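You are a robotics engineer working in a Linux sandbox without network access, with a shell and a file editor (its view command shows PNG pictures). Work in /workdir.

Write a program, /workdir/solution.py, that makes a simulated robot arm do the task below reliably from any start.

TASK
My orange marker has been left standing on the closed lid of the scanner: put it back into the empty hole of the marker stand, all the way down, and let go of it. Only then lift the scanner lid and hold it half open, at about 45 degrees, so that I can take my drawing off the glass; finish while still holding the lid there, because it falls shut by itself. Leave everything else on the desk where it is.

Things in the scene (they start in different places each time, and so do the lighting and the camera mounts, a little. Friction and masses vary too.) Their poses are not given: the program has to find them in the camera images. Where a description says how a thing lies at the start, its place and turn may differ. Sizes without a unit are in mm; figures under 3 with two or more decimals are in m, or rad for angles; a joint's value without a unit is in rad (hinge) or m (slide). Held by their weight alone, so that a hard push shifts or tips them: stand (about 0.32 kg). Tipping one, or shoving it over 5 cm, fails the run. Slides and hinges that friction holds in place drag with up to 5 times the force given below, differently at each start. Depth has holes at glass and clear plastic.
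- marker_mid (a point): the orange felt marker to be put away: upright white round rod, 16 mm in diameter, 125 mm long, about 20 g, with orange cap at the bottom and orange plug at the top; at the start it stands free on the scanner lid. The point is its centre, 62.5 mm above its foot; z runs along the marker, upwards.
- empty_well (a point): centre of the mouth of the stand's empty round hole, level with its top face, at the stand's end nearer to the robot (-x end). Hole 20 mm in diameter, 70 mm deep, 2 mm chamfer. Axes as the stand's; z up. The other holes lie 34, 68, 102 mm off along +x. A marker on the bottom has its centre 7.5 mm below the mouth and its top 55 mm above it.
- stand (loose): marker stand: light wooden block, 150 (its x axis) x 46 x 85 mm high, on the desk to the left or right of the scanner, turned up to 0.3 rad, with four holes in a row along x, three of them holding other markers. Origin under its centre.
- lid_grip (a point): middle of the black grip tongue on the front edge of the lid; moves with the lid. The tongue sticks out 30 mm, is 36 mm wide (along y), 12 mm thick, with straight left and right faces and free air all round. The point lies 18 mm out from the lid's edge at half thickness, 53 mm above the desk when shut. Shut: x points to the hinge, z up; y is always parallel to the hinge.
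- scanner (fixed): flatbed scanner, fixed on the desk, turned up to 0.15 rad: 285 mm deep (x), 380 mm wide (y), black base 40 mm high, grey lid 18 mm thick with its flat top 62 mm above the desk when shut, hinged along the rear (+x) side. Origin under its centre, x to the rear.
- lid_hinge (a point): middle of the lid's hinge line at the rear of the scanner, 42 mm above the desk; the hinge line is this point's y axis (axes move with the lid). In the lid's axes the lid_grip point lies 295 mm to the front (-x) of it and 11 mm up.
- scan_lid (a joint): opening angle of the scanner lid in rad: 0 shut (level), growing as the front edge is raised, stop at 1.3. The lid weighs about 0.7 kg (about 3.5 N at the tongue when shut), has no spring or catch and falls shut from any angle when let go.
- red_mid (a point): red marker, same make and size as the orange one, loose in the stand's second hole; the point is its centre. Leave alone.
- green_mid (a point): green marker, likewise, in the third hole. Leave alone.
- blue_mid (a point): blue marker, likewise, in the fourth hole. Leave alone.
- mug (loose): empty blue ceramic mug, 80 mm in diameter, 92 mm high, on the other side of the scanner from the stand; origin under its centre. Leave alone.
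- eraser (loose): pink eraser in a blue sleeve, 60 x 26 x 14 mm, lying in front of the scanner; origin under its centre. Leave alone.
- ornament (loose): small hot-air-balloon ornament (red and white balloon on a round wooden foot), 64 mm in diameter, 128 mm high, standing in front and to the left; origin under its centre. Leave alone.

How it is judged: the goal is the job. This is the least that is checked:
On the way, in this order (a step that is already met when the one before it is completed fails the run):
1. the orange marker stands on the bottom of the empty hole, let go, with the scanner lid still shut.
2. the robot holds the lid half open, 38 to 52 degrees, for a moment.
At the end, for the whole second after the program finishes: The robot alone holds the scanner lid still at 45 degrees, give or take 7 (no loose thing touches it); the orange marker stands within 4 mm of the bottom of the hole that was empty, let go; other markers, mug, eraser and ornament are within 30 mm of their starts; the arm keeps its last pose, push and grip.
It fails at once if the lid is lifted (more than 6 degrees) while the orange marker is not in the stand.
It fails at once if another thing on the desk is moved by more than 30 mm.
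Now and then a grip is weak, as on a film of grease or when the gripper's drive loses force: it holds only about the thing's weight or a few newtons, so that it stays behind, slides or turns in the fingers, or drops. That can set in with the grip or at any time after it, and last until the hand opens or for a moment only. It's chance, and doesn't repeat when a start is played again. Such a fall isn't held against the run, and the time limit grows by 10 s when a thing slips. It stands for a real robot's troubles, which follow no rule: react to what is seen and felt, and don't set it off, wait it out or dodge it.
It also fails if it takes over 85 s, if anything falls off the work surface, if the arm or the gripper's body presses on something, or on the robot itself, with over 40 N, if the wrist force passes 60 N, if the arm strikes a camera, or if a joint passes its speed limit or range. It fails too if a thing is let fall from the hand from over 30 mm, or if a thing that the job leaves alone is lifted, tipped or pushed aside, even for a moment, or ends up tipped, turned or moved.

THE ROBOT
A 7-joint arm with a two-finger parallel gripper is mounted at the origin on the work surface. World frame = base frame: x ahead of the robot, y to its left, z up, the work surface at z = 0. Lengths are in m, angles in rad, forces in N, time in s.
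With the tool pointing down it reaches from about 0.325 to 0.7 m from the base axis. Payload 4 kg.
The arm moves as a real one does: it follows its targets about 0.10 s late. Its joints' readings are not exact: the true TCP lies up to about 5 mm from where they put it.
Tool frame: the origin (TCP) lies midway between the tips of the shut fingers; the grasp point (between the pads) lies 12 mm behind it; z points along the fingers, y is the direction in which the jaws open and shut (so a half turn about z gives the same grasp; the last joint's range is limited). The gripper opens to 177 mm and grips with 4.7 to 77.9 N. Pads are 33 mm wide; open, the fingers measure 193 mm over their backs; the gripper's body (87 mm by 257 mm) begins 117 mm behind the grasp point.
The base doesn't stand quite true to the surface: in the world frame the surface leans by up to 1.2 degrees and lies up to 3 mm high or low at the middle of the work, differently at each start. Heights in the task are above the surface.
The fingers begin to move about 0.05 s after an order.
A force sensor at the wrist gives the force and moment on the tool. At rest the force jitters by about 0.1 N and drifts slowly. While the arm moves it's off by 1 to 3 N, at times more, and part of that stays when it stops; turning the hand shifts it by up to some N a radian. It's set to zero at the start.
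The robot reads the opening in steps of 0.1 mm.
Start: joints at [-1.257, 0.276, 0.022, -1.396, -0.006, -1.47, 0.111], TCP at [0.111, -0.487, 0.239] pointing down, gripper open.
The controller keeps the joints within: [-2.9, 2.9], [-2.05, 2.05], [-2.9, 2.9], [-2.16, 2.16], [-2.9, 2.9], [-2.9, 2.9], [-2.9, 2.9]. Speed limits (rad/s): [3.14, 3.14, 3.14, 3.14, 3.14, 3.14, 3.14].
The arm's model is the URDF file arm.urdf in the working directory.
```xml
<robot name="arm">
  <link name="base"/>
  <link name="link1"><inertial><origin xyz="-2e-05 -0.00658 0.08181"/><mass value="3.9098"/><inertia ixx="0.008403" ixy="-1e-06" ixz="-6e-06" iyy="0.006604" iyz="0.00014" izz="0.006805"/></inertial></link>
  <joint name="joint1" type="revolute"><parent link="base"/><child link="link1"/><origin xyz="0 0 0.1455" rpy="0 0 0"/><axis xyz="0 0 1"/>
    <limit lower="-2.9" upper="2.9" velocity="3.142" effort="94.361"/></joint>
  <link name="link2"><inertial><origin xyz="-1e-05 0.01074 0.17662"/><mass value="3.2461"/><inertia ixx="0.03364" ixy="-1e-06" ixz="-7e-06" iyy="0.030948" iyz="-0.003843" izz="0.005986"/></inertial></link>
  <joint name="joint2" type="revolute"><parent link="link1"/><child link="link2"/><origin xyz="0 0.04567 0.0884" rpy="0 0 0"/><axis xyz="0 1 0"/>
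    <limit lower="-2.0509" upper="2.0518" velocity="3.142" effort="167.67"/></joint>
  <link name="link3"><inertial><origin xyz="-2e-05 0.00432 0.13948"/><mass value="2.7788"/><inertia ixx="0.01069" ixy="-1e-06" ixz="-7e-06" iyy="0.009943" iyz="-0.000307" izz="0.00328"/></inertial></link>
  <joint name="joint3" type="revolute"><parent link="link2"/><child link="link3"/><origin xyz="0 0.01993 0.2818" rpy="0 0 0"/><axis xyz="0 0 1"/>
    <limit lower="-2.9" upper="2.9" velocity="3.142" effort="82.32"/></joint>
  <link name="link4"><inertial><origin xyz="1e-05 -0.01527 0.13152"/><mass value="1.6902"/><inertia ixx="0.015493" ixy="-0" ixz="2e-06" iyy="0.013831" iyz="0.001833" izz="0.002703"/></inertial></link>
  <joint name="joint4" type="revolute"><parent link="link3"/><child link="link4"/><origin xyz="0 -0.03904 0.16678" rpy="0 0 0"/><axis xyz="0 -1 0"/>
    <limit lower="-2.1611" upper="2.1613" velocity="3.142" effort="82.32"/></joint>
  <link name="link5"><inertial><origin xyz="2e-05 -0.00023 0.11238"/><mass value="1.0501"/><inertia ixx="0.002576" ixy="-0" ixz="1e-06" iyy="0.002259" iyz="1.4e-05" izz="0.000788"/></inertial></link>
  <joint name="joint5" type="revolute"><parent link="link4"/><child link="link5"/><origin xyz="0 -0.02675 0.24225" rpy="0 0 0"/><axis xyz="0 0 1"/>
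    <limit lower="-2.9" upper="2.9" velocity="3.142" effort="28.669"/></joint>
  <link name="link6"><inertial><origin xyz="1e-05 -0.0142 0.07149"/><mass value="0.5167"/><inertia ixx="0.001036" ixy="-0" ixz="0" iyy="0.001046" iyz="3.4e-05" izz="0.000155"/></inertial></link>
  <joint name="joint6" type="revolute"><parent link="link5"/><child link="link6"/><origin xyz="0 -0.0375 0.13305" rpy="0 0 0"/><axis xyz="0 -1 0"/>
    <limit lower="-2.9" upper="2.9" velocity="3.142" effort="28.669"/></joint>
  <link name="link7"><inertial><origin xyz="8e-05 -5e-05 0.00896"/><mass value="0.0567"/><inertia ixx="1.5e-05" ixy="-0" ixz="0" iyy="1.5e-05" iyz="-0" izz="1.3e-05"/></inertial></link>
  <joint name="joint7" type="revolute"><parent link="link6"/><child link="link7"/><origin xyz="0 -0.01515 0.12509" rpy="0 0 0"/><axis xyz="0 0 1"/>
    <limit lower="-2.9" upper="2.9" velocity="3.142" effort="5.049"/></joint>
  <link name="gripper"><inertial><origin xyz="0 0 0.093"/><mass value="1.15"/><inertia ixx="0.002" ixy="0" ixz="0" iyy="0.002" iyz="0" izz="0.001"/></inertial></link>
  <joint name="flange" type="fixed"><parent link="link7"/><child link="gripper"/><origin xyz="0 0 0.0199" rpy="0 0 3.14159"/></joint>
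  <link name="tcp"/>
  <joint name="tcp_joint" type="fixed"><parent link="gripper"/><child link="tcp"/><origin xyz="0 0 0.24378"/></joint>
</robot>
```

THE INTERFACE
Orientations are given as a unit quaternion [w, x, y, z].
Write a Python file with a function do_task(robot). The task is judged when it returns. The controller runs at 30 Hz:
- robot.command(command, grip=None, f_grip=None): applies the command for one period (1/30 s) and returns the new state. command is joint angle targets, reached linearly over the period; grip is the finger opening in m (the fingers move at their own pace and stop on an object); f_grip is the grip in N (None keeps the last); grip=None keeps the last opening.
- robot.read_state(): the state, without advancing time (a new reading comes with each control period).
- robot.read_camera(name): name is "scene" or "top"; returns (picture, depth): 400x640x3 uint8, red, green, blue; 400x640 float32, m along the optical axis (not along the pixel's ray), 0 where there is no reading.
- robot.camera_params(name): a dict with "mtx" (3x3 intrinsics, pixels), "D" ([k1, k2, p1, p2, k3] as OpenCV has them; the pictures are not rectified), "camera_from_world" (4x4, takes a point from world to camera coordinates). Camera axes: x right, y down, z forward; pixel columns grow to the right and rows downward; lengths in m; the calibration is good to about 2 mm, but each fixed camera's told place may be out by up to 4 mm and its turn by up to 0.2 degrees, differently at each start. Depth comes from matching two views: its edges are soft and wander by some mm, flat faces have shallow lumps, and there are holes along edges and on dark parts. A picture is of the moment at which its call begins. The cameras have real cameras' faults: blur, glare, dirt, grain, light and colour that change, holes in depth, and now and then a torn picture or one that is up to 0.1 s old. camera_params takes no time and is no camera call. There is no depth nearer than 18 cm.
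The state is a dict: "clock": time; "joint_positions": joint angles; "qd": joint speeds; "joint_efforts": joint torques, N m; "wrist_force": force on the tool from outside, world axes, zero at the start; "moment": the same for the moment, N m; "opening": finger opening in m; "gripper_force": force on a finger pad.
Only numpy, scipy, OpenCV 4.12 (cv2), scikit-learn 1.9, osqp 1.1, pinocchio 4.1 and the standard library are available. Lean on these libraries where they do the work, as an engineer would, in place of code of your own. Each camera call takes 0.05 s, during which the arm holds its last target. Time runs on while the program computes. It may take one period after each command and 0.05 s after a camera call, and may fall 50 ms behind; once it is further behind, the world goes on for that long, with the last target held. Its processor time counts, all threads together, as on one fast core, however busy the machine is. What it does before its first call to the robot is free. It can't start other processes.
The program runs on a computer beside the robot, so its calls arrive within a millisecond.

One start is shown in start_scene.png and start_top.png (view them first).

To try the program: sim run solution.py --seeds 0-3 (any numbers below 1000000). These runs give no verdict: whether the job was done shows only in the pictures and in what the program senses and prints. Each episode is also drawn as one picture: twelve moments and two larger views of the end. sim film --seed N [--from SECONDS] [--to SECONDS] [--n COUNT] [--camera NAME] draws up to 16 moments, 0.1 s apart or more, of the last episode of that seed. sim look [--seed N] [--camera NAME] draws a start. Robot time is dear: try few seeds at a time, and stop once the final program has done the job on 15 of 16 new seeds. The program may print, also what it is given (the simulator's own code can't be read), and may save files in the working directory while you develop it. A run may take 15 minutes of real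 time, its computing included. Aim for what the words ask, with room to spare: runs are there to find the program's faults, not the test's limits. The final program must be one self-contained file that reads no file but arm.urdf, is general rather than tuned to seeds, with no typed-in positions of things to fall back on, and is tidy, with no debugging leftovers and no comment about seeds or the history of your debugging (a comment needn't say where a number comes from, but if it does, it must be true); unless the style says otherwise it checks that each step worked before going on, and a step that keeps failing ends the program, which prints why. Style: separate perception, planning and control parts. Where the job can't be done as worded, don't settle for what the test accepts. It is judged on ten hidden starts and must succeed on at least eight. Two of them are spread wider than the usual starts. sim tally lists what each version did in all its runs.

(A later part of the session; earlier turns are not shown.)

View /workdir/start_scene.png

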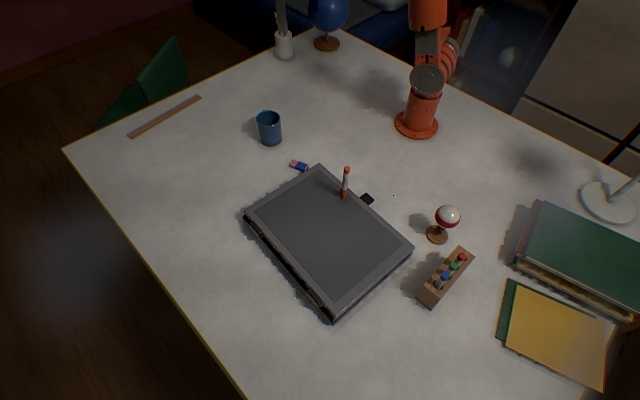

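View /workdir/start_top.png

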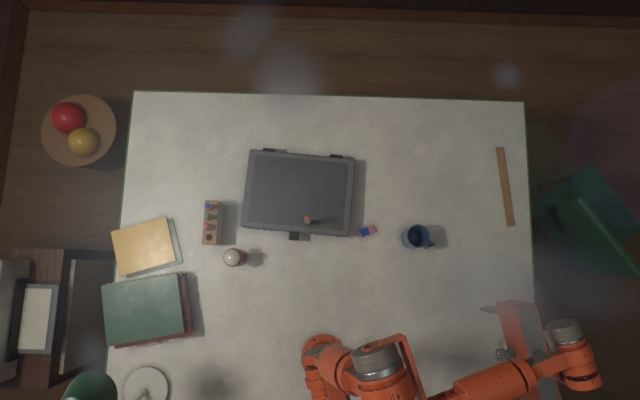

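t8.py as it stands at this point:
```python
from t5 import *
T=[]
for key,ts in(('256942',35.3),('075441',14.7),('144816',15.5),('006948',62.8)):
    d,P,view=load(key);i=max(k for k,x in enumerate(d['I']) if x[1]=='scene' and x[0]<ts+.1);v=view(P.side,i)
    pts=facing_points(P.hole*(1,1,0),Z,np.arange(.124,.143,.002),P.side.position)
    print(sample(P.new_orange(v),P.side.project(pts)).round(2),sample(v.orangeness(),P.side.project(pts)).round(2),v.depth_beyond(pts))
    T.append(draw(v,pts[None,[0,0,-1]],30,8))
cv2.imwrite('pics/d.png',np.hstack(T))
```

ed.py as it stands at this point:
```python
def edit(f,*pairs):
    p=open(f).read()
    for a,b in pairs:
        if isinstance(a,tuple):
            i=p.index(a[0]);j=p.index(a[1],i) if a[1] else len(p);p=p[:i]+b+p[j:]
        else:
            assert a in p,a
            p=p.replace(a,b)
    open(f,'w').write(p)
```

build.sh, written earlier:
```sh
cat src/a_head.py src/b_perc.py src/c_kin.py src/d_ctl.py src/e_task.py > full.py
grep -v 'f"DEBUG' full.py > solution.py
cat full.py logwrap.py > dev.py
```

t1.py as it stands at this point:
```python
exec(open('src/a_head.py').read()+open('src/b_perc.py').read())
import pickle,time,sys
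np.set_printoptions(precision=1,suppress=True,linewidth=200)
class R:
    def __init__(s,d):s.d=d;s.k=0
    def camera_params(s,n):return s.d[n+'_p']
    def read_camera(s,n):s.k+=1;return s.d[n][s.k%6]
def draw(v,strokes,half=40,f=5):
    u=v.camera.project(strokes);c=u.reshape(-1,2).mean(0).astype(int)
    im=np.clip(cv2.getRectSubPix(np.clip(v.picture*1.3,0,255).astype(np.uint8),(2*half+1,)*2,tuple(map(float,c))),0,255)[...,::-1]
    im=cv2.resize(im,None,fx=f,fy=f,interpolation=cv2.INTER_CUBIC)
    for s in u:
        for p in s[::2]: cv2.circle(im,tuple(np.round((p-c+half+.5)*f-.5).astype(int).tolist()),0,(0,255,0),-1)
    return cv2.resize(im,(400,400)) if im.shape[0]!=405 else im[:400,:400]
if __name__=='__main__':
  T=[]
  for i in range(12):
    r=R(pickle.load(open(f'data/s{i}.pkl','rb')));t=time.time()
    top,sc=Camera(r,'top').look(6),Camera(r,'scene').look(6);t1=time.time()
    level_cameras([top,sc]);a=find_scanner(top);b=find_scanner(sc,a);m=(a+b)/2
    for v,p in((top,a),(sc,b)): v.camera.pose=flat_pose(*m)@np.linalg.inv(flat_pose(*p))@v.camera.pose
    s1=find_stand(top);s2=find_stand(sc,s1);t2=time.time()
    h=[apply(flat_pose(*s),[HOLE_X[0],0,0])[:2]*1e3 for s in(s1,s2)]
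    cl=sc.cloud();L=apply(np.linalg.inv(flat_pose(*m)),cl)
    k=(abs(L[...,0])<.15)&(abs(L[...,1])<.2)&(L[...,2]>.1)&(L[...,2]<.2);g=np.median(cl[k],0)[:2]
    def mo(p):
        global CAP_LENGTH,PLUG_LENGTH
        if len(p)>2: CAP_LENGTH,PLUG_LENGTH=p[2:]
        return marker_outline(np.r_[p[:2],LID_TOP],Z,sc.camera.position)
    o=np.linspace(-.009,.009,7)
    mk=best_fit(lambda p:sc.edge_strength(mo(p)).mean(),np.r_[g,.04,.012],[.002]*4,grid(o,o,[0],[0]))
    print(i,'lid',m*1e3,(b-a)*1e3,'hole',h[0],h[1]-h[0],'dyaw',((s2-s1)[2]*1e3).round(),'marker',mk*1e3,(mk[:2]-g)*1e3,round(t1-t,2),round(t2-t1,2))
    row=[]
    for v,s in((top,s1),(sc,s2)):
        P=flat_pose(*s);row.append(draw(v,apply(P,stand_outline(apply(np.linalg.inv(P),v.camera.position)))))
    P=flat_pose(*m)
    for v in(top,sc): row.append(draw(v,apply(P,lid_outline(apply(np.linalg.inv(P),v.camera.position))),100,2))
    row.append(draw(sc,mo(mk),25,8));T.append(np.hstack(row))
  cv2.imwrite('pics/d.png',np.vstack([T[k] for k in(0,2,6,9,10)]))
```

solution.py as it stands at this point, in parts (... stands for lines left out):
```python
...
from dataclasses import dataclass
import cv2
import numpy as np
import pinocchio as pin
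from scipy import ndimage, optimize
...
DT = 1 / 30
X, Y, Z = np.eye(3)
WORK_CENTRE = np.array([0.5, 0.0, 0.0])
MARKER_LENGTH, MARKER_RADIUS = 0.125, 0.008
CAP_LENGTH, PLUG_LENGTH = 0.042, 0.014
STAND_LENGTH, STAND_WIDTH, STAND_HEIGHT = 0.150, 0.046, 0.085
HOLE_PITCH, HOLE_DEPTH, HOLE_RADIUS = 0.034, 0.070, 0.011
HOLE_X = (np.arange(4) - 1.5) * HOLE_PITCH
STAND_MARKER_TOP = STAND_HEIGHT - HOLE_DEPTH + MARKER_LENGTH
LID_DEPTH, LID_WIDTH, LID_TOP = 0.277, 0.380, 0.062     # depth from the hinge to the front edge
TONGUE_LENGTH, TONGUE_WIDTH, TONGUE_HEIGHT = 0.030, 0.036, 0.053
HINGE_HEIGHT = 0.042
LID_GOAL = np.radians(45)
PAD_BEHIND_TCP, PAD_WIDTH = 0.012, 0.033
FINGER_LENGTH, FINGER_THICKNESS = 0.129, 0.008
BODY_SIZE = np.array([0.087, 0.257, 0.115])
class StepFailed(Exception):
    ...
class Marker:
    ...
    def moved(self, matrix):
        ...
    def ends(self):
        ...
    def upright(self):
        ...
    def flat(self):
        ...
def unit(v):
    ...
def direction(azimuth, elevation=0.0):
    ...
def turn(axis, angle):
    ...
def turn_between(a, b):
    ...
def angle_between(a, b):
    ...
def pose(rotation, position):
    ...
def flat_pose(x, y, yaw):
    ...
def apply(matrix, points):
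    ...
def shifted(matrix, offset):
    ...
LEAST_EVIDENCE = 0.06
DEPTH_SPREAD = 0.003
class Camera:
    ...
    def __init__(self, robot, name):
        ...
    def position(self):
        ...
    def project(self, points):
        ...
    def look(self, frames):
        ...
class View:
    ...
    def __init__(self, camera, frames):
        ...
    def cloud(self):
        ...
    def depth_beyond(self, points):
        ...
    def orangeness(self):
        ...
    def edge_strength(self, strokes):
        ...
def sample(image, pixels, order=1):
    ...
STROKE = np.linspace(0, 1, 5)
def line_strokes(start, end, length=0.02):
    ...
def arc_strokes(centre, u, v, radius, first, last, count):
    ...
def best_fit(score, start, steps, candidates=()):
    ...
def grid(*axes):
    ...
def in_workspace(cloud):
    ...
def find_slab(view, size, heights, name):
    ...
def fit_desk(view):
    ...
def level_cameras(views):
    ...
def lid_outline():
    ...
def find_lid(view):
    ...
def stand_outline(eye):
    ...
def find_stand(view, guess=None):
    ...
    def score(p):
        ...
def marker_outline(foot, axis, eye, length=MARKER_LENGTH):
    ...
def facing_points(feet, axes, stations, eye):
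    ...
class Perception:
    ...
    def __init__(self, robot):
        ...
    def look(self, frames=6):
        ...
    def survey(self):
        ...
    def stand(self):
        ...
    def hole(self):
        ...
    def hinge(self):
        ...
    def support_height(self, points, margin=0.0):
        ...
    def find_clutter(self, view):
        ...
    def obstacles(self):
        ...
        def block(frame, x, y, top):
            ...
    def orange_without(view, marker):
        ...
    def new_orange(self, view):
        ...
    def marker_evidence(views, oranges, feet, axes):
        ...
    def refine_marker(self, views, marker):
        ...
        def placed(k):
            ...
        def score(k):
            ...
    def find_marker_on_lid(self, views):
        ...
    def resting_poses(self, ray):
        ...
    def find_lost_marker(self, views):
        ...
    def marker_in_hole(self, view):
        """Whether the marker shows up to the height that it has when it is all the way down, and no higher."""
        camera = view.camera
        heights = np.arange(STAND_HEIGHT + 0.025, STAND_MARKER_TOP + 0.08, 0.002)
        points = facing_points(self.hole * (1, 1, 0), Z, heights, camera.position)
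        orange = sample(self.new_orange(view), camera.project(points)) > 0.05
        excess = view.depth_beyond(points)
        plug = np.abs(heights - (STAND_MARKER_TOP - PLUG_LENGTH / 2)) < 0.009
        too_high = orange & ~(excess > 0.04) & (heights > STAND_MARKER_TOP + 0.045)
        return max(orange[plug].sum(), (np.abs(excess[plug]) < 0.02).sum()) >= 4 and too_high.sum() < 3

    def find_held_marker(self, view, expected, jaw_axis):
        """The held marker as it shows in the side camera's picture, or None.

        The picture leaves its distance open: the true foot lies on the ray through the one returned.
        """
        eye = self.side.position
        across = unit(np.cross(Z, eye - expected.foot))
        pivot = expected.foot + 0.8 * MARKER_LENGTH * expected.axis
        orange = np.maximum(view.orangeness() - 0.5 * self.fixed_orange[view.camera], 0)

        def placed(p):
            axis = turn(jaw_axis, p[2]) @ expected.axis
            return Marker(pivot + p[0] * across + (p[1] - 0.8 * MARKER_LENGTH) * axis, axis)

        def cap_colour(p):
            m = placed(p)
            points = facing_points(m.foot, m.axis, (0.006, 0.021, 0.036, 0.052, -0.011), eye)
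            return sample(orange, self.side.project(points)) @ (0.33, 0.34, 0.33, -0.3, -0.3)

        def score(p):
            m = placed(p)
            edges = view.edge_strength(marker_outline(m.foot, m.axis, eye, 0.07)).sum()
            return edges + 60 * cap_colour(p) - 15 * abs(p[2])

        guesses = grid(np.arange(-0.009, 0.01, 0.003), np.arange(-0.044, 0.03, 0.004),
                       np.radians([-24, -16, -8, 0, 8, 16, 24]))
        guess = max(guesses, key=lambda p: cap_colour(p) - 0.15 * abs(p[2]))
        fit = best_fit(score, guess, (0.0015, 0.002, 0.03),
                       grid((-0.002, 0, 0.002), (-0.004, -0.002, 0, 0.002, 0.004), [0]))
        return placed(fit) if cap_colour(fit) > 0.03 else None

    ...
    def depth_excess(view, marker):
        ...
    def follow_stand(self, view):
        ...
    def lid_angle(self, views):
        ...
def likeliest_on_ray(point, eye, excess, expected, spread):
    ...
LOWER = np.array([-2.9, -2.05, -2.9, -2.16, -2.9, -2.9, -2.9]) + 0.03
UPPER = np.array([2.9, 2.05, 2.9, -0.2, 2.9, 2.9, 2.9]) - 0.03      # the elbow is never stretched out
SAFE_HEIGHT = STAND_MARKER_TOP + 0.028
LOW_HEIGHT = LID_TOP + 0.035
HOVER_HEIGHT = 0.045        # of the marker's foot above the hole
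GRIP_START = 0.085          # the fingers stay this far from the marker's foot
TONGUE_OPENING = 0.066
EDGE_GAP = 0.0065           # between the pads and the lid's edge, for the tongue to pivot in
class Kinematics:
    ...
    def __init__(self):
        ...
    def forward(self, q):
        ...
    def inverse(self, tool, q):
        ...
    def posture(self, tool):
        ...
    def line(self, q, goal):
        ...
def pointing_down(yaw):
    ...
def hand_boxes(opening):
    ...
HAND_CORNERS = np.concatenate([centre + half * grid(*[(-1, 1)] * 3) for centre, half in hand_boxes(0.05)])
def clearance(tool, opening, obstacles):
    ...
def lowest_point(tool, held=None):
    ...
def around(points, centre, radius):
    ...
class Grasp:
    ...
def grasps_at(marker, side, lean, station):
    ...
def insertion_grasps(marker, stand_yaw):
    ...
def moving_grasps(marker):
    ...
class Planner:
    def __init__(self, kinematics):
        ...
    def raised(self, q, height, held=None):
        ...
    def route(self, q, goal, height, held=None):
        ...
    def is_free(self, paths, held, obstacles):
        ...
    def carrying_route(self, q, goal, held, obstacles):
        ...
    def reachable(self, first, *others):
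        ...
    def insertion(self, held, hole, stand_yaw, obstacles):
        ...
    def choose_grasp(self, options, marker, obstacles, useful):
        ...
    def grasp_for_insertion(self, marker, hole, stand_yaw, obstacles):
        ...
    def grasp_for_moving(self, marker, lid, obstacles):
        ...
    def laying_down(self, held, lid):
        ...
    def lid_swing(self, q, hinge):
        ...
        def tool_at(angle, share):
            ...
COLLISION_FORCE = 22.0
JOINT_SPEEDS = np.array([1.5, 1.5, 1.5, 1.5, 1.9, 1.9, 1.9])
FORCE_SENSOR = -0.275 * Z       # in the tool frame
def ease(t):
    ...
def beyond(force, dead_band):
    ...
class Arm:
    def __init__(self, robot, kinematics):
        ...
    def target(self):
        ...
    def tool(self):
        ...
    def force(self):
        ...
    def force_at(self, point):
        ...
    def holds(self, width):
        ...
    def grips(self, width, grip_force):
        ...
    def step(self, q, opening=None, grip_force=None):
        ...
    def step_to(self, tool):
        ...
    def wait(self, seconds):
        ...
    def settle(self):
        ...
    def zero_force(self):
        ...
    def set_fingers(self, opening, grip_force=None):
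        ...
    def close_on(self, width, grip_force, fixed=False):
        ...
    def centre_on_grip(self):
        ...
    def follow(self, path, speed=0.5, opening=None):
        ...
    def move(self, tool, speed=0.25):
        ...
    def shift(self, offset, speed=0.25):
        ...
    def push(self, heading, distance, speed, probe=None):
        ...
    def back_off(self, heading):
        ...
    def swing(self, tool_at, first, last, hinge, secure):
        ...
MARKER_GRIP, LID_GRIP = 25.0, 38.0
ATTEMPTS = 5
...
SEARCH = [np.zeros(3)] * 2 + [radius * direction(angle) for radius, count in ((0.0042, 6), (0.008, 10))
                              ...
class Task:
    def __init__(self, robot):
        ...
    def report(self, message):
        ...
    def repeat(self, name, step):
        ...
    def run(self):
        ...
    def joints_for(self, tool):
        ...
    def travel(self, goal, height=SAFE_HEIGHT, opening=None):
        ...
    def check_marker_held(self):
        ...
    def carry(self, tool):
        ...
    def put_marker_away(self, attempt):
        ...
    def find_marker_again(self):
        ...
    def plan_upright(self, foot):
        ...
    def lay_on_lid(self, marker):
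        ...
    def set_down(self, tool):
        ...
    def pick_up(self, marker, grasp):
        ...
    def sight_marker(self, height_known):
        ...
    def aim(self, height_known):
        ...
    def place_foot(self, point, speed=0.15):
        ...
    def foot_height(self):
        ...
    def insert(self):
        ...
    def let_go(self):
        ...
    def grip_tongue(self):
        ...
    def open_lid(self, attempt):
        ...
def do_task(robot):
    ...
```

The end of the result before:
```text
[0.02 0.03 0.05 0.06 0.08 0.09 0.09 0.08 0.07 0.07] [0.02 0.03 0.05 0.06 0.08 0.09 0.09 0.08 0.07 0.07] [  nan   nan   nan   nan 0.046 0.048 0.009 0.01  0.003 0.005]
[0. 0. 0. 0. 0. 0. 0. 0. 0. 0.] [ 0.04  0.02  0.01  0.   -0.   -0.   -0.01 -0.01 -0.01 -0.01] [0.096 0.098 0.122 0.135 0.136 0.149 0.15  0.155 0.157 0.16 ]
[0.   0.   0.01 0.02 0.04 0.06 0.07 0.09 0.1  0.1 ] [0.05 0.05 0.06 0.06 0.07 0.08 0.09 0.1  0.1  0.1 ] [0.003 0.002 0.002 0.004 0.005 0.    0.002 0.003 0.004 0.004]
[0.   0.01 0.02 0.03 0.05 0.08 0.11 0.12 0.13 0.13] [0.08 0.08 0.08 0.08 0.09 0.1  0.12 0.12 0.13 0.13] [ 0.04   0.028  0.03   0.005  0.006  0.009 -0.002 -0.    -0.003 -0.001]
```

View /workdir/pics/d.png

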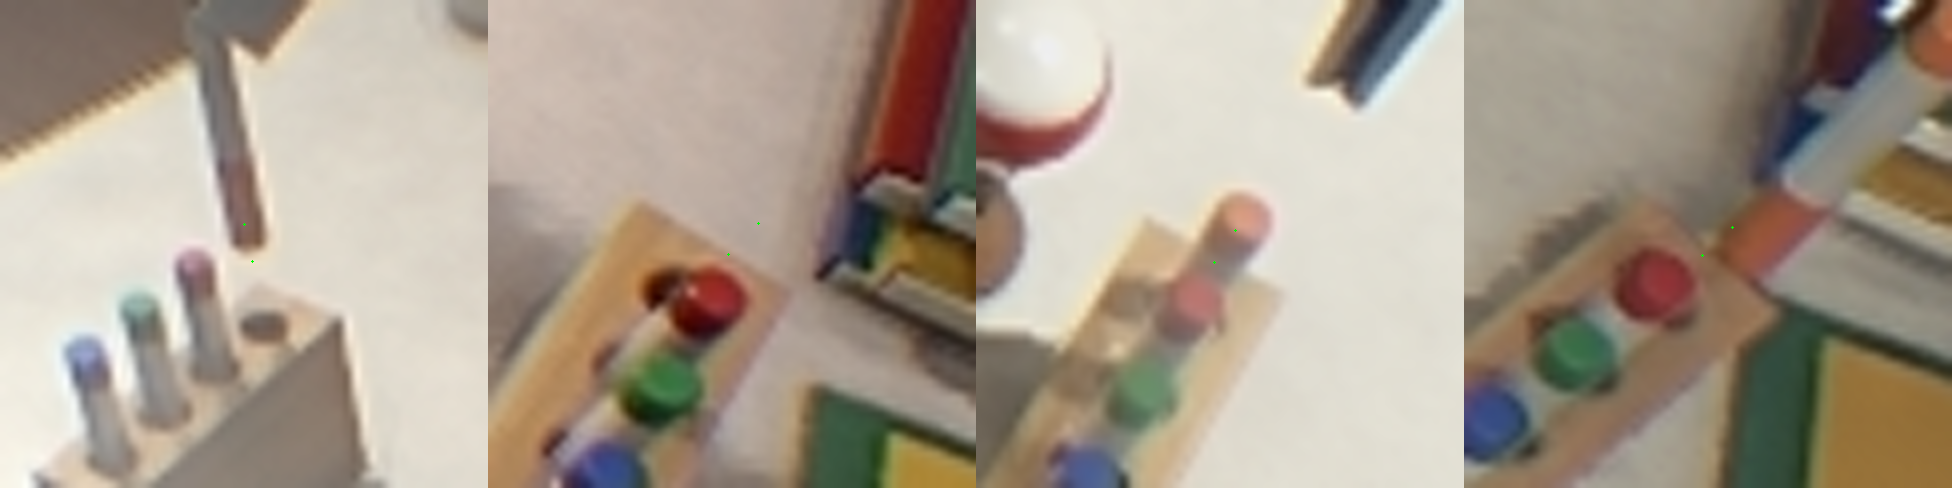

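```bash
cd /workdir; sed -i 's/ts+.1/ts+1.5/' t8.py; python3 t8.py
```

View /workdir/pics/d.png

```text
[0.02 0.03 0.03 0.04 0.04 0.04 0.05 0.05 0.05 0.05] [0.02 0.03 0.03 0.04 0.04 0.04 0.05 0.05 0.05 0.05] [0.008 0.01  0.008 0.01  0.006 0.008 0.02  0.021 0.019 0.021]
[0.06 0.13 0.18 0.18 0.16 0.14 0.12 0.09 0.05 0.03] [0.15 0.21 0.23 0.21 0.18 0.15 0.12 0.09 0.05 0.02] [  nan   nan 0.12  0.129 0.131 0.14  0.142 0.143 0.149 0.151]
[0.   0.   0.01 0.01 0.03 0.05 0.07 0.09 0.1  0.1 ] [0.05 0.05 0.05 0.06 0.06 0.07 0.08 0.1  0.1  0.1 ] [0.003 0.    0.001 0.003 0.004 0.003 0.004 0.005 0.004 0.005]
[0.   0.   0.04 0.09 0.13 0.17 0.19 0.2  0.19 0.17] [0.04 0.07 0.11 0.14 0.17 0.18 0.2  0.2  0.19 0.17] [-0.001 -0.     0.002  0.     0.002 -0.     0.     0.002  0.     0.002]
```

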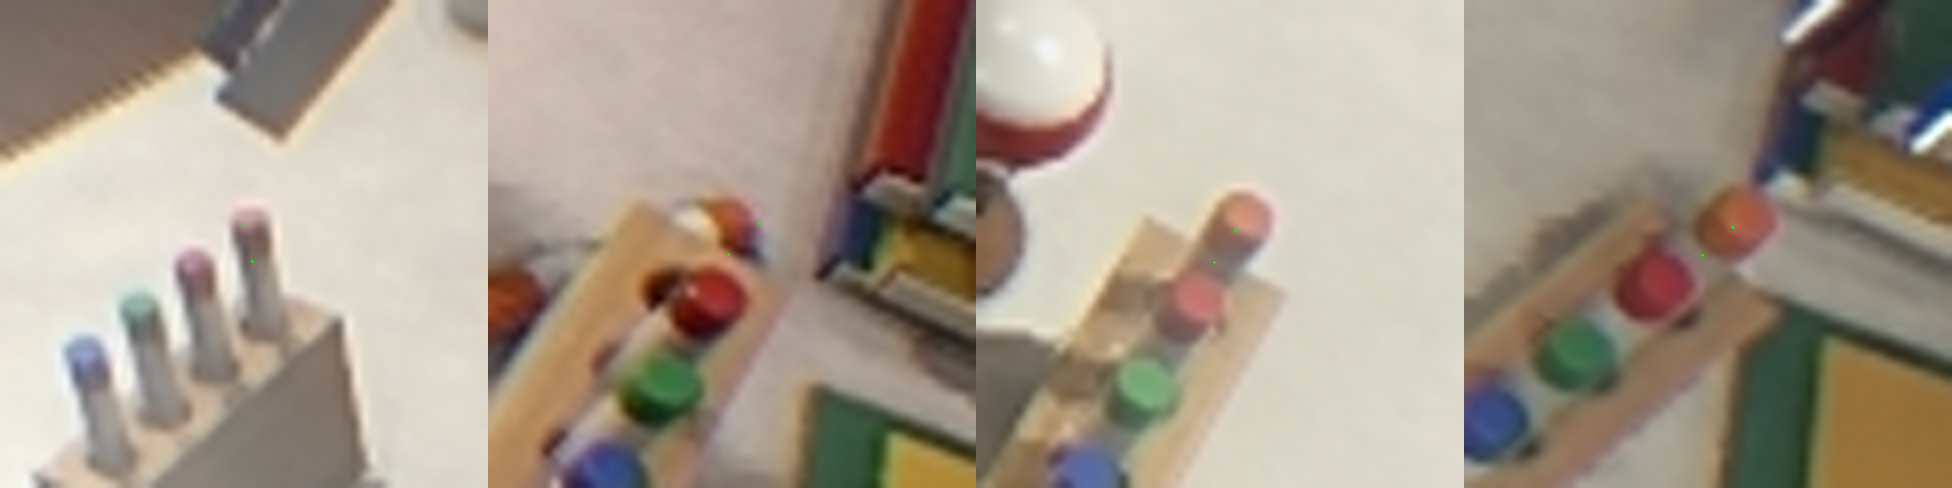

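```bash
cd /workdir; python3 - <<'E'
from ed import edit
edit('src/b_perc.py',(('        too_high = orange','    def find_held_marker'),'''        there, behind = np.abs(excess) < 0.025, excess > 0.05
        # Colour stands in for missing depth, but not where the depth shows the desk behind.
        seen = there[plug].sum() >= 4 or (orange[plug].sum() >= 4 and behind[plug].sum() < 2)
        too_high = orange & ~behind & (heights > STAND_MARKER_TOP + 0.045)
        print(f"DEBUG inhole {orange[plug].sum()} {there[plug].sum()} {too_high.sum()}")
        return seen and too_high.sum() < 3

'''))
E
sh build.sh; cat dev.py drop.py > dev_drop.py; sim run dev_drop.py --seeds 19,22,23,24; cat solution.py | sed -n '/^class Perception/,$p' > /tmp/a; wc solution.py; awk 'length>112' solution.py
```

```bash
cd /workdir; cat src/d_ctl.py src/e_task.py | grep -v 'f"DEBUG'
```

```text
seed 19: ran (58.67 s, 1.0 s of it while the program computed)
  peaks (forces smoothed over 0.04 s; joint_speed as a share of its limit): {'wrist_N': 7.7, 'joint_speed': 0.6}
  printed:
       TEST drop at 9.3
      9.9 s: putting the marker away: the marker is not in the fingers
    DEBUG inhole 9 0 0
       lost Marker(foot=array([0.384, 0.408, 0.008]), axis=array([-0.879,  0.476,  0.   ]))
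       seen [-0.8  3.2  0.5] tilt 0.7 restand [ 0.1 -0.1  1.6]
     32.6 s: DEBUG excess -8.1 misfit 2.6 corr [1.026 2.997 2.719]
     35.4 s: DEBUG depth 1.8 lateral [0.352 0.062]
     35.4 s: the marker was stopped at a depth of 2 mm
       seen [-2.9  0.3 -5.1] tilt 1.6 restand [ 0.4 -0.1  0.2]
     37.0 s: DEBUG excess -7.9 misfit 0.5 corr [ 1.478 -0.25   0.056]
     42.7 s: DEBUG depth 69.4 lateral [-0.287 -0.042]
    DEBUG inhole 8 9 0
     44.9 s: the marker is in the stand
     50.6 s: DEBUG edge -1.6
     57.3 s: DEBUG [45.    44.841 44.865] [-3.539  4.409 -1.721] 38.00431251525879
     57.3 s: holding the lid at 44.9 degrees
    end 57.3 log/075441.pkl
seed 22: ran (53.94 s, 0.91 s of it while the program computed)
  peaks (forces smoothed over 0.04 s; joint_speed as a share of its limit): {'wrist_N': 9.03, 'joint_speed': 0.6}
  printed:
       TEST drop at 9.3
      9.9 s: putting the marker away: the marker is not in the fingers
    DEBUG inhole 0 0 0
       lost Marker(foot=array([0.455, 0.352, 0.008]), axis=array([-0.942,  0.335,  0.   ]))
       seen [0.2 0.7 2.2] tilt 0.1 restand [ 0.1  0.2 -4.6]
     31.3 s: DEBUG excess -4.1 misfit 1.8 corr [0.159 0.748 2.161]
     37.2 s: DEBUG depth 70.6 lateral [0.541 0.15 ]
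    DEBUG inhole 6 9 0
     39.7 s: the marker is in the stand
     45.7 s: DEBUG edge 3.0
     52.6 s: DEBUG [45.    45.241 45.234] [-4.737 -0.955 -0.176] 38.00756871700287
     52.6 s: holding the lid at 45.2 degrees
    end 52.6 log/214170.pkl
seed 23: ran (67.93 s, 1.2 s of it while the program computed)
  peaks (forces smoothed over 0.04 s; joint_speed as a share of its limit): {'wrist_N': 8.15, 'joint_speed': 0.6}
  printed:
       TEST drop at 9.8
     11.3 s: putting the marker away: the marker is not in the fingers
    DEBUG inhole 0 0 0
       lost Marker(foot=array([ 0.413, -0.479,  0.008]), axis=array([-0.283, -0.959,  0.   ]))
       seen [-1.7  0.2 -9. ] tilt 0.4 restand [0.  0.1 0.2]
     28.3 s: the marker has shifted in the fingers
     28.3 s: DEBUG excess 12.5 misfit 6.2 corr [ -6.301  -7.462 -15.417]
       seen [-0.1 -0.2  0.3] tilt 0.1 restand [-0.   0.  -0.9]
     30.0 s: DEBUG excess -5.6 misfit 1.5 corr [0.794 1.213 1.475]
     32.9 s: DEBUG depth 3.8 lateral [-0.354 -0.405]
     32.9 s: the marker was stopped at a depth of 4 mm
       seen [-0.6 -0.9 -4.6] tilt 0.6 restand [0.  0.  0.2]
     34.6 s: DEBUG excess -2.1 misfit 2.0 corr [ 2.257  3.888 -0.574]
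     36.9 s: DEBUG depth 1.1 lateral [-0.313 -0.403]
     36.9 s: the marker was stopped at a depth of 1 mm
     39.4 s: DEBUG depth -0.5 lateral [ 0.383 -1.435]
     39.4 s: the marker was stopped at a depth of -0 mm
     41.5 s: DEBUG depth -0.1 lateral [ 0.474 -0.294]
     41.5 s: the marker was stopped at a depth of -0 mm
     43.8 s: DEBUG depth 0.0 lateral [-0.301 -0.293]
     43.8 s: the marker was stopped at a depth of 0 mm
     46.4 s: DEBUG depth 0.2 lateral [1.143 0.313]
     46.4 s: the marker was stopped at a depth of 0 mm
     51.6 s: DEBUG depth 69.7 lateral [0.395 0.312]
    DEBUG inhole 8 9 0
     53.8 s: the marker is in the stand
     59.7 s: DEBUG edge -2.9
     66.6 s: DEBUG [45.    44.473 44.416] [-5.201  0.033 -0.541] 38.015674352645874
     66.6 s: holding the lid at 44.4 degrees
    end 66.6 log/067022.pkl
seed 24: ran (52.29 s, 0.99 s of it while the program computed)
  peaks (forces smoothed over 0.04 s; joint_speed as a share of its limit): {'wrist_N': 7.93, 'joint_speed': 0.64}
  printed:
       TEST drop at 7.5
      9.1 s: putting the marker away: the marker is not in the fingers
    DEBUG inhole 0 0 0
       lost Marker(foot=array([ 0.495, -0.044,  0.07 ]), axis=array([ 0.04 , -0.999,  0.   ]))
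       seen [-3.2  1.8  1.6] tilt 0.2 restand [0.1 0.1 1.7]
     25.3 s: DEBUG excess -6.9 misfit 2.7 corr [-2.407  2.996  2.742]
     28.1 s: DEBUG depth 1.4 lateral [ 0.551 -0.61 ]
     28.1 s: the marker was stopped at a depth of 1 mm
       seen [-0.8 -0.4 -2.5] tilt 0.7 restand [ 0.1  0.1 -0.9]
     29.7 s: DEBUG excess -6.1 misfit 0.8 corr [1.04  2.316 0.108]
     35.2 s: DEBUG depth 69.6 lateral [ 0.919 -0.386]
    DEBUG inhole 8 9 0
     37.4 s: the marker is in the stand
     43.3 s: DEBUG edge 1.3
     50.9 s: DEBUG [45.    44.891 44.892] [-5.275 -0.096 -0.016] 38.00294101238251
     50.9 s: holding the lid at 44.9 degrees
    end 50.9 log/139041.pkl
seed 19 drawn, picture: /workdir/pics/film_48_19.png
seed 22 drawn, picture: /workdir/pics/film_48_22.png
seed 23 drawn, picture: /workdir/pics/film_48_23.png
seed 24 drawn, picture: /workdir/pics/film_48_24.png
4 run
 1324  7044 60964 solution.py
```

```text
# --------------------------------------------------------------------- control

COLLISION_FORCE = 22.0
JOINT_SPEEDS = np.array([1.5, 1.5, 1.5, 1.5, 1.9, 1.9, 1.9])
FORCE_SENSOR = -0.275 * Z       # in the tool frame


def ease(t):
    return t ** 3 * (10 - 15 * t + 6 * t * t)


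def beyond(force, dead_band):
    """The part of a force that exceeds the dead band."""
    return unit(force) * max(np.linalg.norm(force) - dead_band, 0)


class Arm:
    def __init__(self, robot, kinematics):
        self.robot, self.kinematics = robot, kinematics
        self.state = robot.read_state()
        self.q = np.array(self.state["joint_positions"])
        self.force_zero, self.moment_zero = np.zeros((2, 3))

    @property
    def target(self):
        return self.kinematics.forward(self.q)

    @property
    def tool(self):
        return self.kinematics.forward(np.array(self.state["joint_positions"]))

    @property
    def force(self):
        return self.state["wrist_force"] - self.force_zero

    def force_at(self, point):
        """Force on a point of the tool frame. The moment shows its sideways part with far less noise."""
        lever = self.tool[:3, :3] @ (point - FORCE_SENSOR)
        moment = self.state["moment"] - self.moment_zero
        return ((self.force @ lever) * lever + np.cross(moment, lever)) / (lever @ lever)

    def holds(self, width):
        return abs(self.state["opening"] - width) < 0.006

    def grips(self, width, grip_force):
        return self.holds(width) and self.state["gripper_force"] > grip_force / 2

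    def step(self, q, opening=None, grip_force=None):
        self.q = q
        self.state = self.robot.command(q, opening, grip_force)

    def step_to(self, tool):
        q = self.kinematics.inverse(tool, self.q)
        if q is None or np.abs(q - self.q).max() > 2.5 * DT:
            raise StepFailed("the arm is at the end of its reach")
        self.step(q)

    def wait(self, seconds):
        for _ in range(round(seconds / DT)):
            self.step(self.q)

    def settle(self):
        for count in range(20):
            self.step(self.q)
            if count > 3 and np.linalg.norm((self.tool - self.target)[:3, 3]) < 0.0005:
                break

    def zero_force(self):
        readings = []
        for _ in range(5):
            self.step(self.q)
            readings.append((self.state["wrist_force"], self.state["moment"]))
        self.force_zero, self.moment_zero = np.mean(readings, 0)

    def set_fingers(self, opening, grip_force=None):
        """Orders the fingers and waits until they have stopped."""
        openings = []
        while len(openings) < 45 and (len(openings) < 6 or np.ptp(openings[-3:]) > 0.0003):
            self.step(self.q, opening, grip_force)
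            openings.append(self.state["opening"])

    def close_on(self, width, grip_force, fixed=False):
        """Grips a thing of that width, anew if the grip turns out weak; says whether it is firmly held."""
        for _ in range(3):
            # Closing in stages keeps the first finger from knocking the thing.
            self.set_fingers(width + 0.012, 8.0)
            self.set_fingers(0.0)
            if fixed:
                self.centre_on_grip()
            self.set_fingers(0.0, grip_force)
            if self.grips(width, grip_force) or not self.holds(width):
                break
        return self.grips(width, grip_force)

    def centre_on_grip(self):
        """Yields along the jaws until both fingers press alike on a thing that cannot move."""
        for _ in range(30):
            jaws = self.target[:3, 1]
            imbalance = self.force @ jaws
            if abs(imbalance) < 1.5:
                break
            self.step_to(shifted(self.target, 0.002 * DT * imbalance * jaws))

    def follow(self, path, speed=0.5, opening=None):
        """Runs a joint path from rest to rest; speed is the tool's highest."""
        points = np.array([self.kinematics.forward(q)[:3, 3] for q in path])
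        times = np.maximum(np.linalg.norm(np.diff(points, axis=0), axis=1) / speed,
                           (np.abs(np.diff(path, axis=0)) / JOINT_SPEEDS).max(1))
        times = np.r_[0, np.cumsum(times + 1e-6)]
        count = int(max(1.875 * times[-1], 1.5 * np.sqrt(times[-1]), 0.25) / DT) + 1
        passed = []
        for t in times[-1] * ease(np.arange(1, count + 1) / count):
            passed.append(self.q)
            self.step(np.array([np.interp(t, times, joint) for joint in path.T]), opening)
            if np.linalg.norm(self.force) > COLLISION_FORCE:
                for q in passed[:-9:-1]:
                    self.step(q)
                raise StepFailed("the hand ran into something")

    def move(self, tool, speed=0.25):
        path = self.kinematics.line(self.q, tool)
        if path is None:
            raise StepFailed("a straight move is out of reach")
        self.follow(path, speed)

    def shift(self, offset, speed=0.25):
        self.move(shifted(self.target, offset), speed)

    def push(self, heading, distance, speed, probe=None):
        """Advances until something resists or the distance is covered; says whether something resisted.

        speed is a function of the distance gone. The hand yields to sideways forces on the
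        point probe of the tool frame, if one is given.
        """
        start = self.target
        gone, aside, pace, stalled = 0.0, np.zeros(3), 0.0, 0
        while gone < distance and stalled < (3 if probe is None else 14):
            resistance = -self.force @ heading
            if resistance > 2.2:
                pace, stalled = -0.001 * np.clip(resistance - 3.5, 0, 8), stalled + 1
            else:
                pace, stalled = min(speed(gone), max(pace, 0) + 0.003), 0
            gone += pace * DT
            if probe is not None:
                force = self.force_at(probe)
                aside += 0.004 * DT * beyond(force - (force @ heading) * heading, 0.2)
                aside *= min(1, 0.006 / (np.linalg.norm(aside) + 1e-9))
            self.step_to(shifted(start, gone * heading + aside))
        return stalled > 0

    def back_off(self, heading):
        """Withdraws until the contact that a push ended in is relieved."""
        for _ in range(25):
            if self.force @ heading < 1.2:
                break
            self.step_to(shifted(self.target, 0.007 * DT * heading))

    def swing(self, tool_at, first, last, hinge, secure):
        """Turns the held lid between two angles, yielding to forces that the hinge would take.

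        Returns the angle that was reached; it stops early when secure() turns false or the lid jams.
        """
        axis, centre = hinge[:3, 1], hinge[:3, 3]
        count = int((0.6 + 4.2 * abs(last - first)) / DT)
        offset = (self.target - tool_at(first))[:3, 3]
        limit = max(COLLISION_FORCE, np.linalg.norm(self.force) + 8)
        angle = first
        for t in np.r_[np.arange(1, count + 1) / count, np.ones(8)]:
            angle = first + (last - first) * ease(t)
            tool = tool_at(angle)
            tangent = unit(np.cross(axis, tool[:3, 3] - centre))
            offset += 0.001 * DT * beyond(self.force - (self.force @ tangent) * tangent, 2.0)
            q = self.kinematics.inverse(shifted(tool, offset), self.q)
            if q is None:
                break
            self.step(q)
            if not secure() or np.linalg.norm(self.force) > limit:
                break
        return angle


# ------------------------------------------------------------------------ task

MARKER_GRIP, LID_GRIP = 25.0, 38.0
ATTEMPTS = 5
# Sideways offsets tried in turn when the marker misses the hole.
SEARCH = [np.zeros(3)] * 2 + [radius * direction(angle) for radius, count in ((0.0042, 6), (0.008, 10))
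                              for angle in np.arange(count) * 2 * np.pi / count]


class Task:
    def __init__(self, robot):
        self.kinematics = Kinematics()
        self.planner = Planner(self.kinematics)
        self.arm = Arm(robot, self.kinematics)
        self.out_of_sight = self.arm.q
        self.held = None        # the marker in the tool frame, while it is gripped
        self.eyes = self.repeat("looking at the desk", lambda _: Perception(robot))
        self.kinematics.world_from_desk = self.eyes.world_from_desk

    def report(self, message):
        print(f"{self.arm.state['clock']:5.1f} s: {message}")

    def repeat(self, name, step):
        for attempt in range(ATTEMPTS):
            try:
                return step(attempt)
            except StepFailed as failure:
                reason = failure
                self.report(f"{name}: {reason}")
        raise StepFailed(f"{name} failed {ATTEMPTS} times, the last time because {reason}")

    def run(self):
        self.repeat("putting the marker away", self.put_marker_away)
        self.report("the marker is in the stand")
        angle = self.repeat("opening the lid", self.open_lid)
        self.report(f"holding the lid at {np.degrees(angle):.1f} degrees")

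    def joints_for(self, tool):
        q = self.kinematics.posture(tool)
        if q is None:
            raise StepFailed("a pose is out of reach")
        return q

    def travel(self, goal, height=SAFE_HEIGHT, opening=None):
        """Takes the empty hand over the things on the desk to the joint angles goal."""
        for path in self.planner.route(self.arm.q, goal, height):
            self.arm.follow(path, 0.55, opening)
        self.arm.settle()

    # The marker

    def check_marker_held(self):
        if not self.arm.holds(2 * MARKER_RADIUS):
            raise StepFailed("the marker is not in the fingers")

    def carry(self, tool):
        for path in self.planner.carrying_route(self.arm.q, self.joints_for(tool), self.held,
                                                self.eyes.obstacles()):
            self.arm.follow(path, 0.27)
            self.check_marker_held()
        self.arm.settle()

    def put_marker_away(self, attempt):
        eyes = self.eyes
        marker = self.find_marker_again() if attempt else eyes.first_marker
        if marker is None:
            return
        grasp = self.planner.grasp_for_insertion(marker, eyes.hole, eyes.stand_place[2], eyes.obstacles())
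        if grasp is None:
            self.lay_on_lid(marker)
            raise StepFailed("the marker lay badly and had to be moved to the lid first")
        self.pick_up(marker, grasp)
        felt_bottom = self.insert()
        self.let_go()
        if not felt_bottom:
            raise StepFailed("the bottom of the hole was not felt")
        if not eyes.marker_in_hole(eyes.side.look(4)):
            raise StepFailed("the marker is not seen in the hole")

    def find_marker_again(self):
        """Takes the arm out of sight and looks for the marker; returns None if it is in the hole."""
        arm, eyes = self.arm, self.eyes
        if self.held and arm.holds(2 * MARKER_RADIUS):
            self.set_down(self.plan_upright(apply(eyes.lid, (-0.05, 0, LID_TOP))))
        elif arm.state["gripper_force"] > 1 and not arm.holds(0):
            arm.set_fingers(arm.state["opening"] + 0.012)
        self.held = None
        self.travel(self.out_of_sight, STAND_HEIGHT + MARKER_LENGTH + 0.015)
        views = eyes.look()
        eyes.follow_stand(views[1])
        if eyes.marker_in_hole(views[1]):
            return None
        marker = eyes.find_lost_marker(views)
        if marker is None:
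            raise StepFailed("the marker is nowhere to be seen within reach")
        return marker

    def plan_upright(self, foot):
        tool = self.planner.insertion(self.held, foot, self.eyes.stand_place[2], self.eyes.obstacles())
        if tool is None:
            raise StepFailed("the marker cannot be brought upright as it lies in the fingers")
        return tool

    def lay_on_lid(self, marker):
        grasp = None if marker.upright else self.planner.grasp_for_moving(marker, self.eyes.lid,
                                                                          self.eyes.obstacles())
        if grasp is None:
            raise StepFailed("there is no way to grasp the marker where it is")
        self.pick_up(marker, grasp)
        self.set_down(self.planner.laying_down(self.held, self.eyes.lid))

    def set_down(self, tool):
        self.carry(shifted(tool, 0.03 * Z))
        self.arm.zero_force()
        self.arm.push(-Z, 0.045, lambda _: 0.02)
        self.let_go()

    def pick_up(self, marker, grasp):
        arm = self.arm
        self.travel(self.joints_for(grasp.approach), max(SAFE_HEIGHT, marker.ends[:, 2].max() + 0.022),
                    grasp.opening)
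        if marker.flat:
            arm.move(shifted(grasp.tool, 0.018 * Z), 0.1)
            arm.settle()
            arm.zero_force()
            arm.push(-Z, 0.028, lambda _: 0.014)
            arm.back_off(Z)
        else:
            arm.move(grasp.tool, 0.12)
        arm.settle()
        if not arm.close_on(2 * MARKER_RADIUS, MARKER_GRIP):
            raise StepFailed("the fingers did not get a firm hold of the marker")
        self.held = grasp.held
        arm.shift(0.035 * Z, 0.12)
        self.check_marker_held()

    def sight_marker(self, height_known):
        """Corrects the marker's place in the hand so that hand and hole agree in the side camera.

        Says whether the marker has slid or turned in the fingers.
        """
        eyes = self.eyes
        view = eyes.side.look(6)
        self.arm.wait(DT)
        self.check_marker_held()
        eyes.follow_stand(view)
        tool = self.arm.tool
        expected = self.held.moved(tool)
        seen = eyes.find_held_marker(view, expected, tool[:3, 1])
        if seen is None:
            self.report("the held marker is not seen; going by touch")
            return False
        sighting = seen.foot, eyes.side.position, eyes.depth_excess(view, seen), expected.foot
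        spread = (0.005, 0.005, 0.0007) if height_known else (0.0025, 0.0025, 0.002)
        foot, misfit = likeliest_on_ray(*sighting, spread)
        turned = angle_between(seen.axis, expected.axis) > np.radians(3)
        slipped = turned or misfit > 3.5
        if slipped:
            self.report("the marker has shifted in the fingers")
            foot, _ = likeliest_on_ray(*sighting, (0.007, 0.007, 0.03))
        self.held = Marker(foot, seen.axis if turned else expected.axis).moved(np.linalg.inv(tool))
        return slipped

    def aim(self, height_known):
        """Holds the marker over the hole and sights it, once more if it had shifted."""
        for _ in range(2):
            self.place_foot(self.eyes.hole + HOVER_HEIGHT * Z)
            self.arm.settle()
            if not self.sight_marker(height_known):
                break

    def place_foot(self, point, speed=0.15):
        """Moves the held marker, turned upright, so that its foot is at point."""
        rotation = self.arm.target[:3, :3]
        rotation = turn_between(rotation @ self.held.axis, Z) @ rotation
        self.arm.move(pose(rotation, point - rotation @ self.held.foot), speed)

    def foot_height(self):
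        """Height of the held marker's foot above the mouth of the hole."""
        return apply(self.arm.tool, self.held.foot)[2] - STAND_HEIGHT

    def insert(self):
        """Takes the held marker down into the hole; says whether the bottom was felt where it should be."""
        arm, eyes = self.arm, self.eyes
        self.carry(shifted(self.plan_upright(eyes.hole), HOVER_HEIGHT * Z))
        for attempt, offset in enumerate(SEARCH):
            if attempt in (0, 1, 8):
                self.aim(height_known=attempt > 0)
            gap = 0.004 if attempt else 0.009
            self.place_foot(eyes.hole + offset + gap * Z)
            arm.settle()
            self.check_marker_held()
            arm.zero_force()
            stopped = arm.push(-Z, gap + HOLE_DEPTH + 0.008, probe=self.held.foot,
                               speed=lambda gone: 0.028 if 0.008 < gone - gap < HOLE_DEPTH - 0.008 else 0.012)
            depth = -self.foot_height()
            if depth > HOLE_DEPTH - 0.02:
                return stopped and depth > HOLE_DEPTH - 0.008
            self.check_marker_held()
            self.report(f"the marker was stopped at a depth of {1000 * depth:.0f} mm")
            if depth < 0.012:       # it stands on the rim, which shows the true height of its foot
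                self.held.foot = self.held.foot + depth * self.held.axis
            arm.shift((0.004 - self.foot_height()) * Z, 0.08)
        raise StepFailed("the marker does not go into the hole")

    def let_go(self):
        arm = self.arm
        arm.back_off(Z)
        arm.set_fingers(2 * MARKER_RADIUS + 0.011)
        self.held = None
        arm.follow(self.planner.raised(arm.q, SAFE_HEIGHT + 0.015), 0.15)
        arm.settle()

    # The lid

    def grip_tongue(self):
        arm, lid = self.arm, self.eyes.lid
        inward = lid[:3, 0]
        tcp = apply(lid, (-LID_DEPTH / 2 - PAD_WIDTH / 2 - 0.011, 0, TONGUE_HEIGHT - PAD_BEHIND_TCP - 0.001))
        tool = pose(lid[:3, :3] @ pointing_down(0), tcp)
        self.travel(self.joints_for(shifted(tool, 0.04 * Z)), opening=TONGUE_OPENING)
        if self.eyes.lid_angle(self.eyes.look(1)) > np.radians(4):
            raise StepFailed("the lid is not shut")
        arm.move(tool, 0.08)
        arm.settle()
        arm.zero_force()
        # Touching the lid's edge shows where the pads really are along the tongue.
        if not arm.push(inward, 0.026, lambda _: 0.012):
            raise StepFailed("the fingers did not find the lid's edge")
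        edge_error = (arm.tool - lid)[:3, 3] @ inward + (PAD_WIDTH + LID_DEPTH) / 2
        arm.move(shifted(arm.tool, -EDGE_GAP * inward))
        arm.settle()
        arm.zero_force()
        if not arm.close_on(TONGUE_WIDTH, LID_GRIP, fixed=True):
            raise StepFailed("the fingers did not get a firm hold of the tongue")
        return shifted(self.eyes.hinge, edge_error * inward)

    def open_lid(self, attempt):
        arm, eyes = self.arm, self.eyes
        if attempt:
            arm.set_fingers(TONGUE_OPENING)
        hinge = self.grip_tongue()
        tool_at = self.planner.lid_swing(arm.q, hinge)
        reached = arm.swing(tool_at, 0.0, LID_GOAL, hinge, lambda: arm.grips(TONGUE_WIDTH, LID_GRIP))
        first = eyes.lid_angle(eyes.look(2))
        arm.wait(0.6)
        angle = eyes.lid_angle(eyes.look(2))
        arm.wait(DT)
        if not arm.holds(TONGUE_WIDTH):
            raise StepFailed("the tongue slipped out of the fingers")
        # A lid that is lower than the hand went, or is sinking, has slid between the pads.
        steady = abs(angle - LID_GOAL) < np.radians(2.2 + 0.7 * attempt) and first - angle < np.radians(0.25)
        if not (steady and arm.grips(TONGUE_WIDTH, LID_GRIP)):
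            arm.swing(tool_at, reached, np.fmax(reached - angle, 0), hinge, lambda: arm.holds(TONGUE_WIDTH))
            raise StepFailed(f"the lid was not safely held at {np.degrees(angle):.0f} degrees")
        return angle


def do_task(robot):
    try:
        Task(robot).run()
    except StepFailed as failure:
        print(f"Giving up: {failure}.")
```

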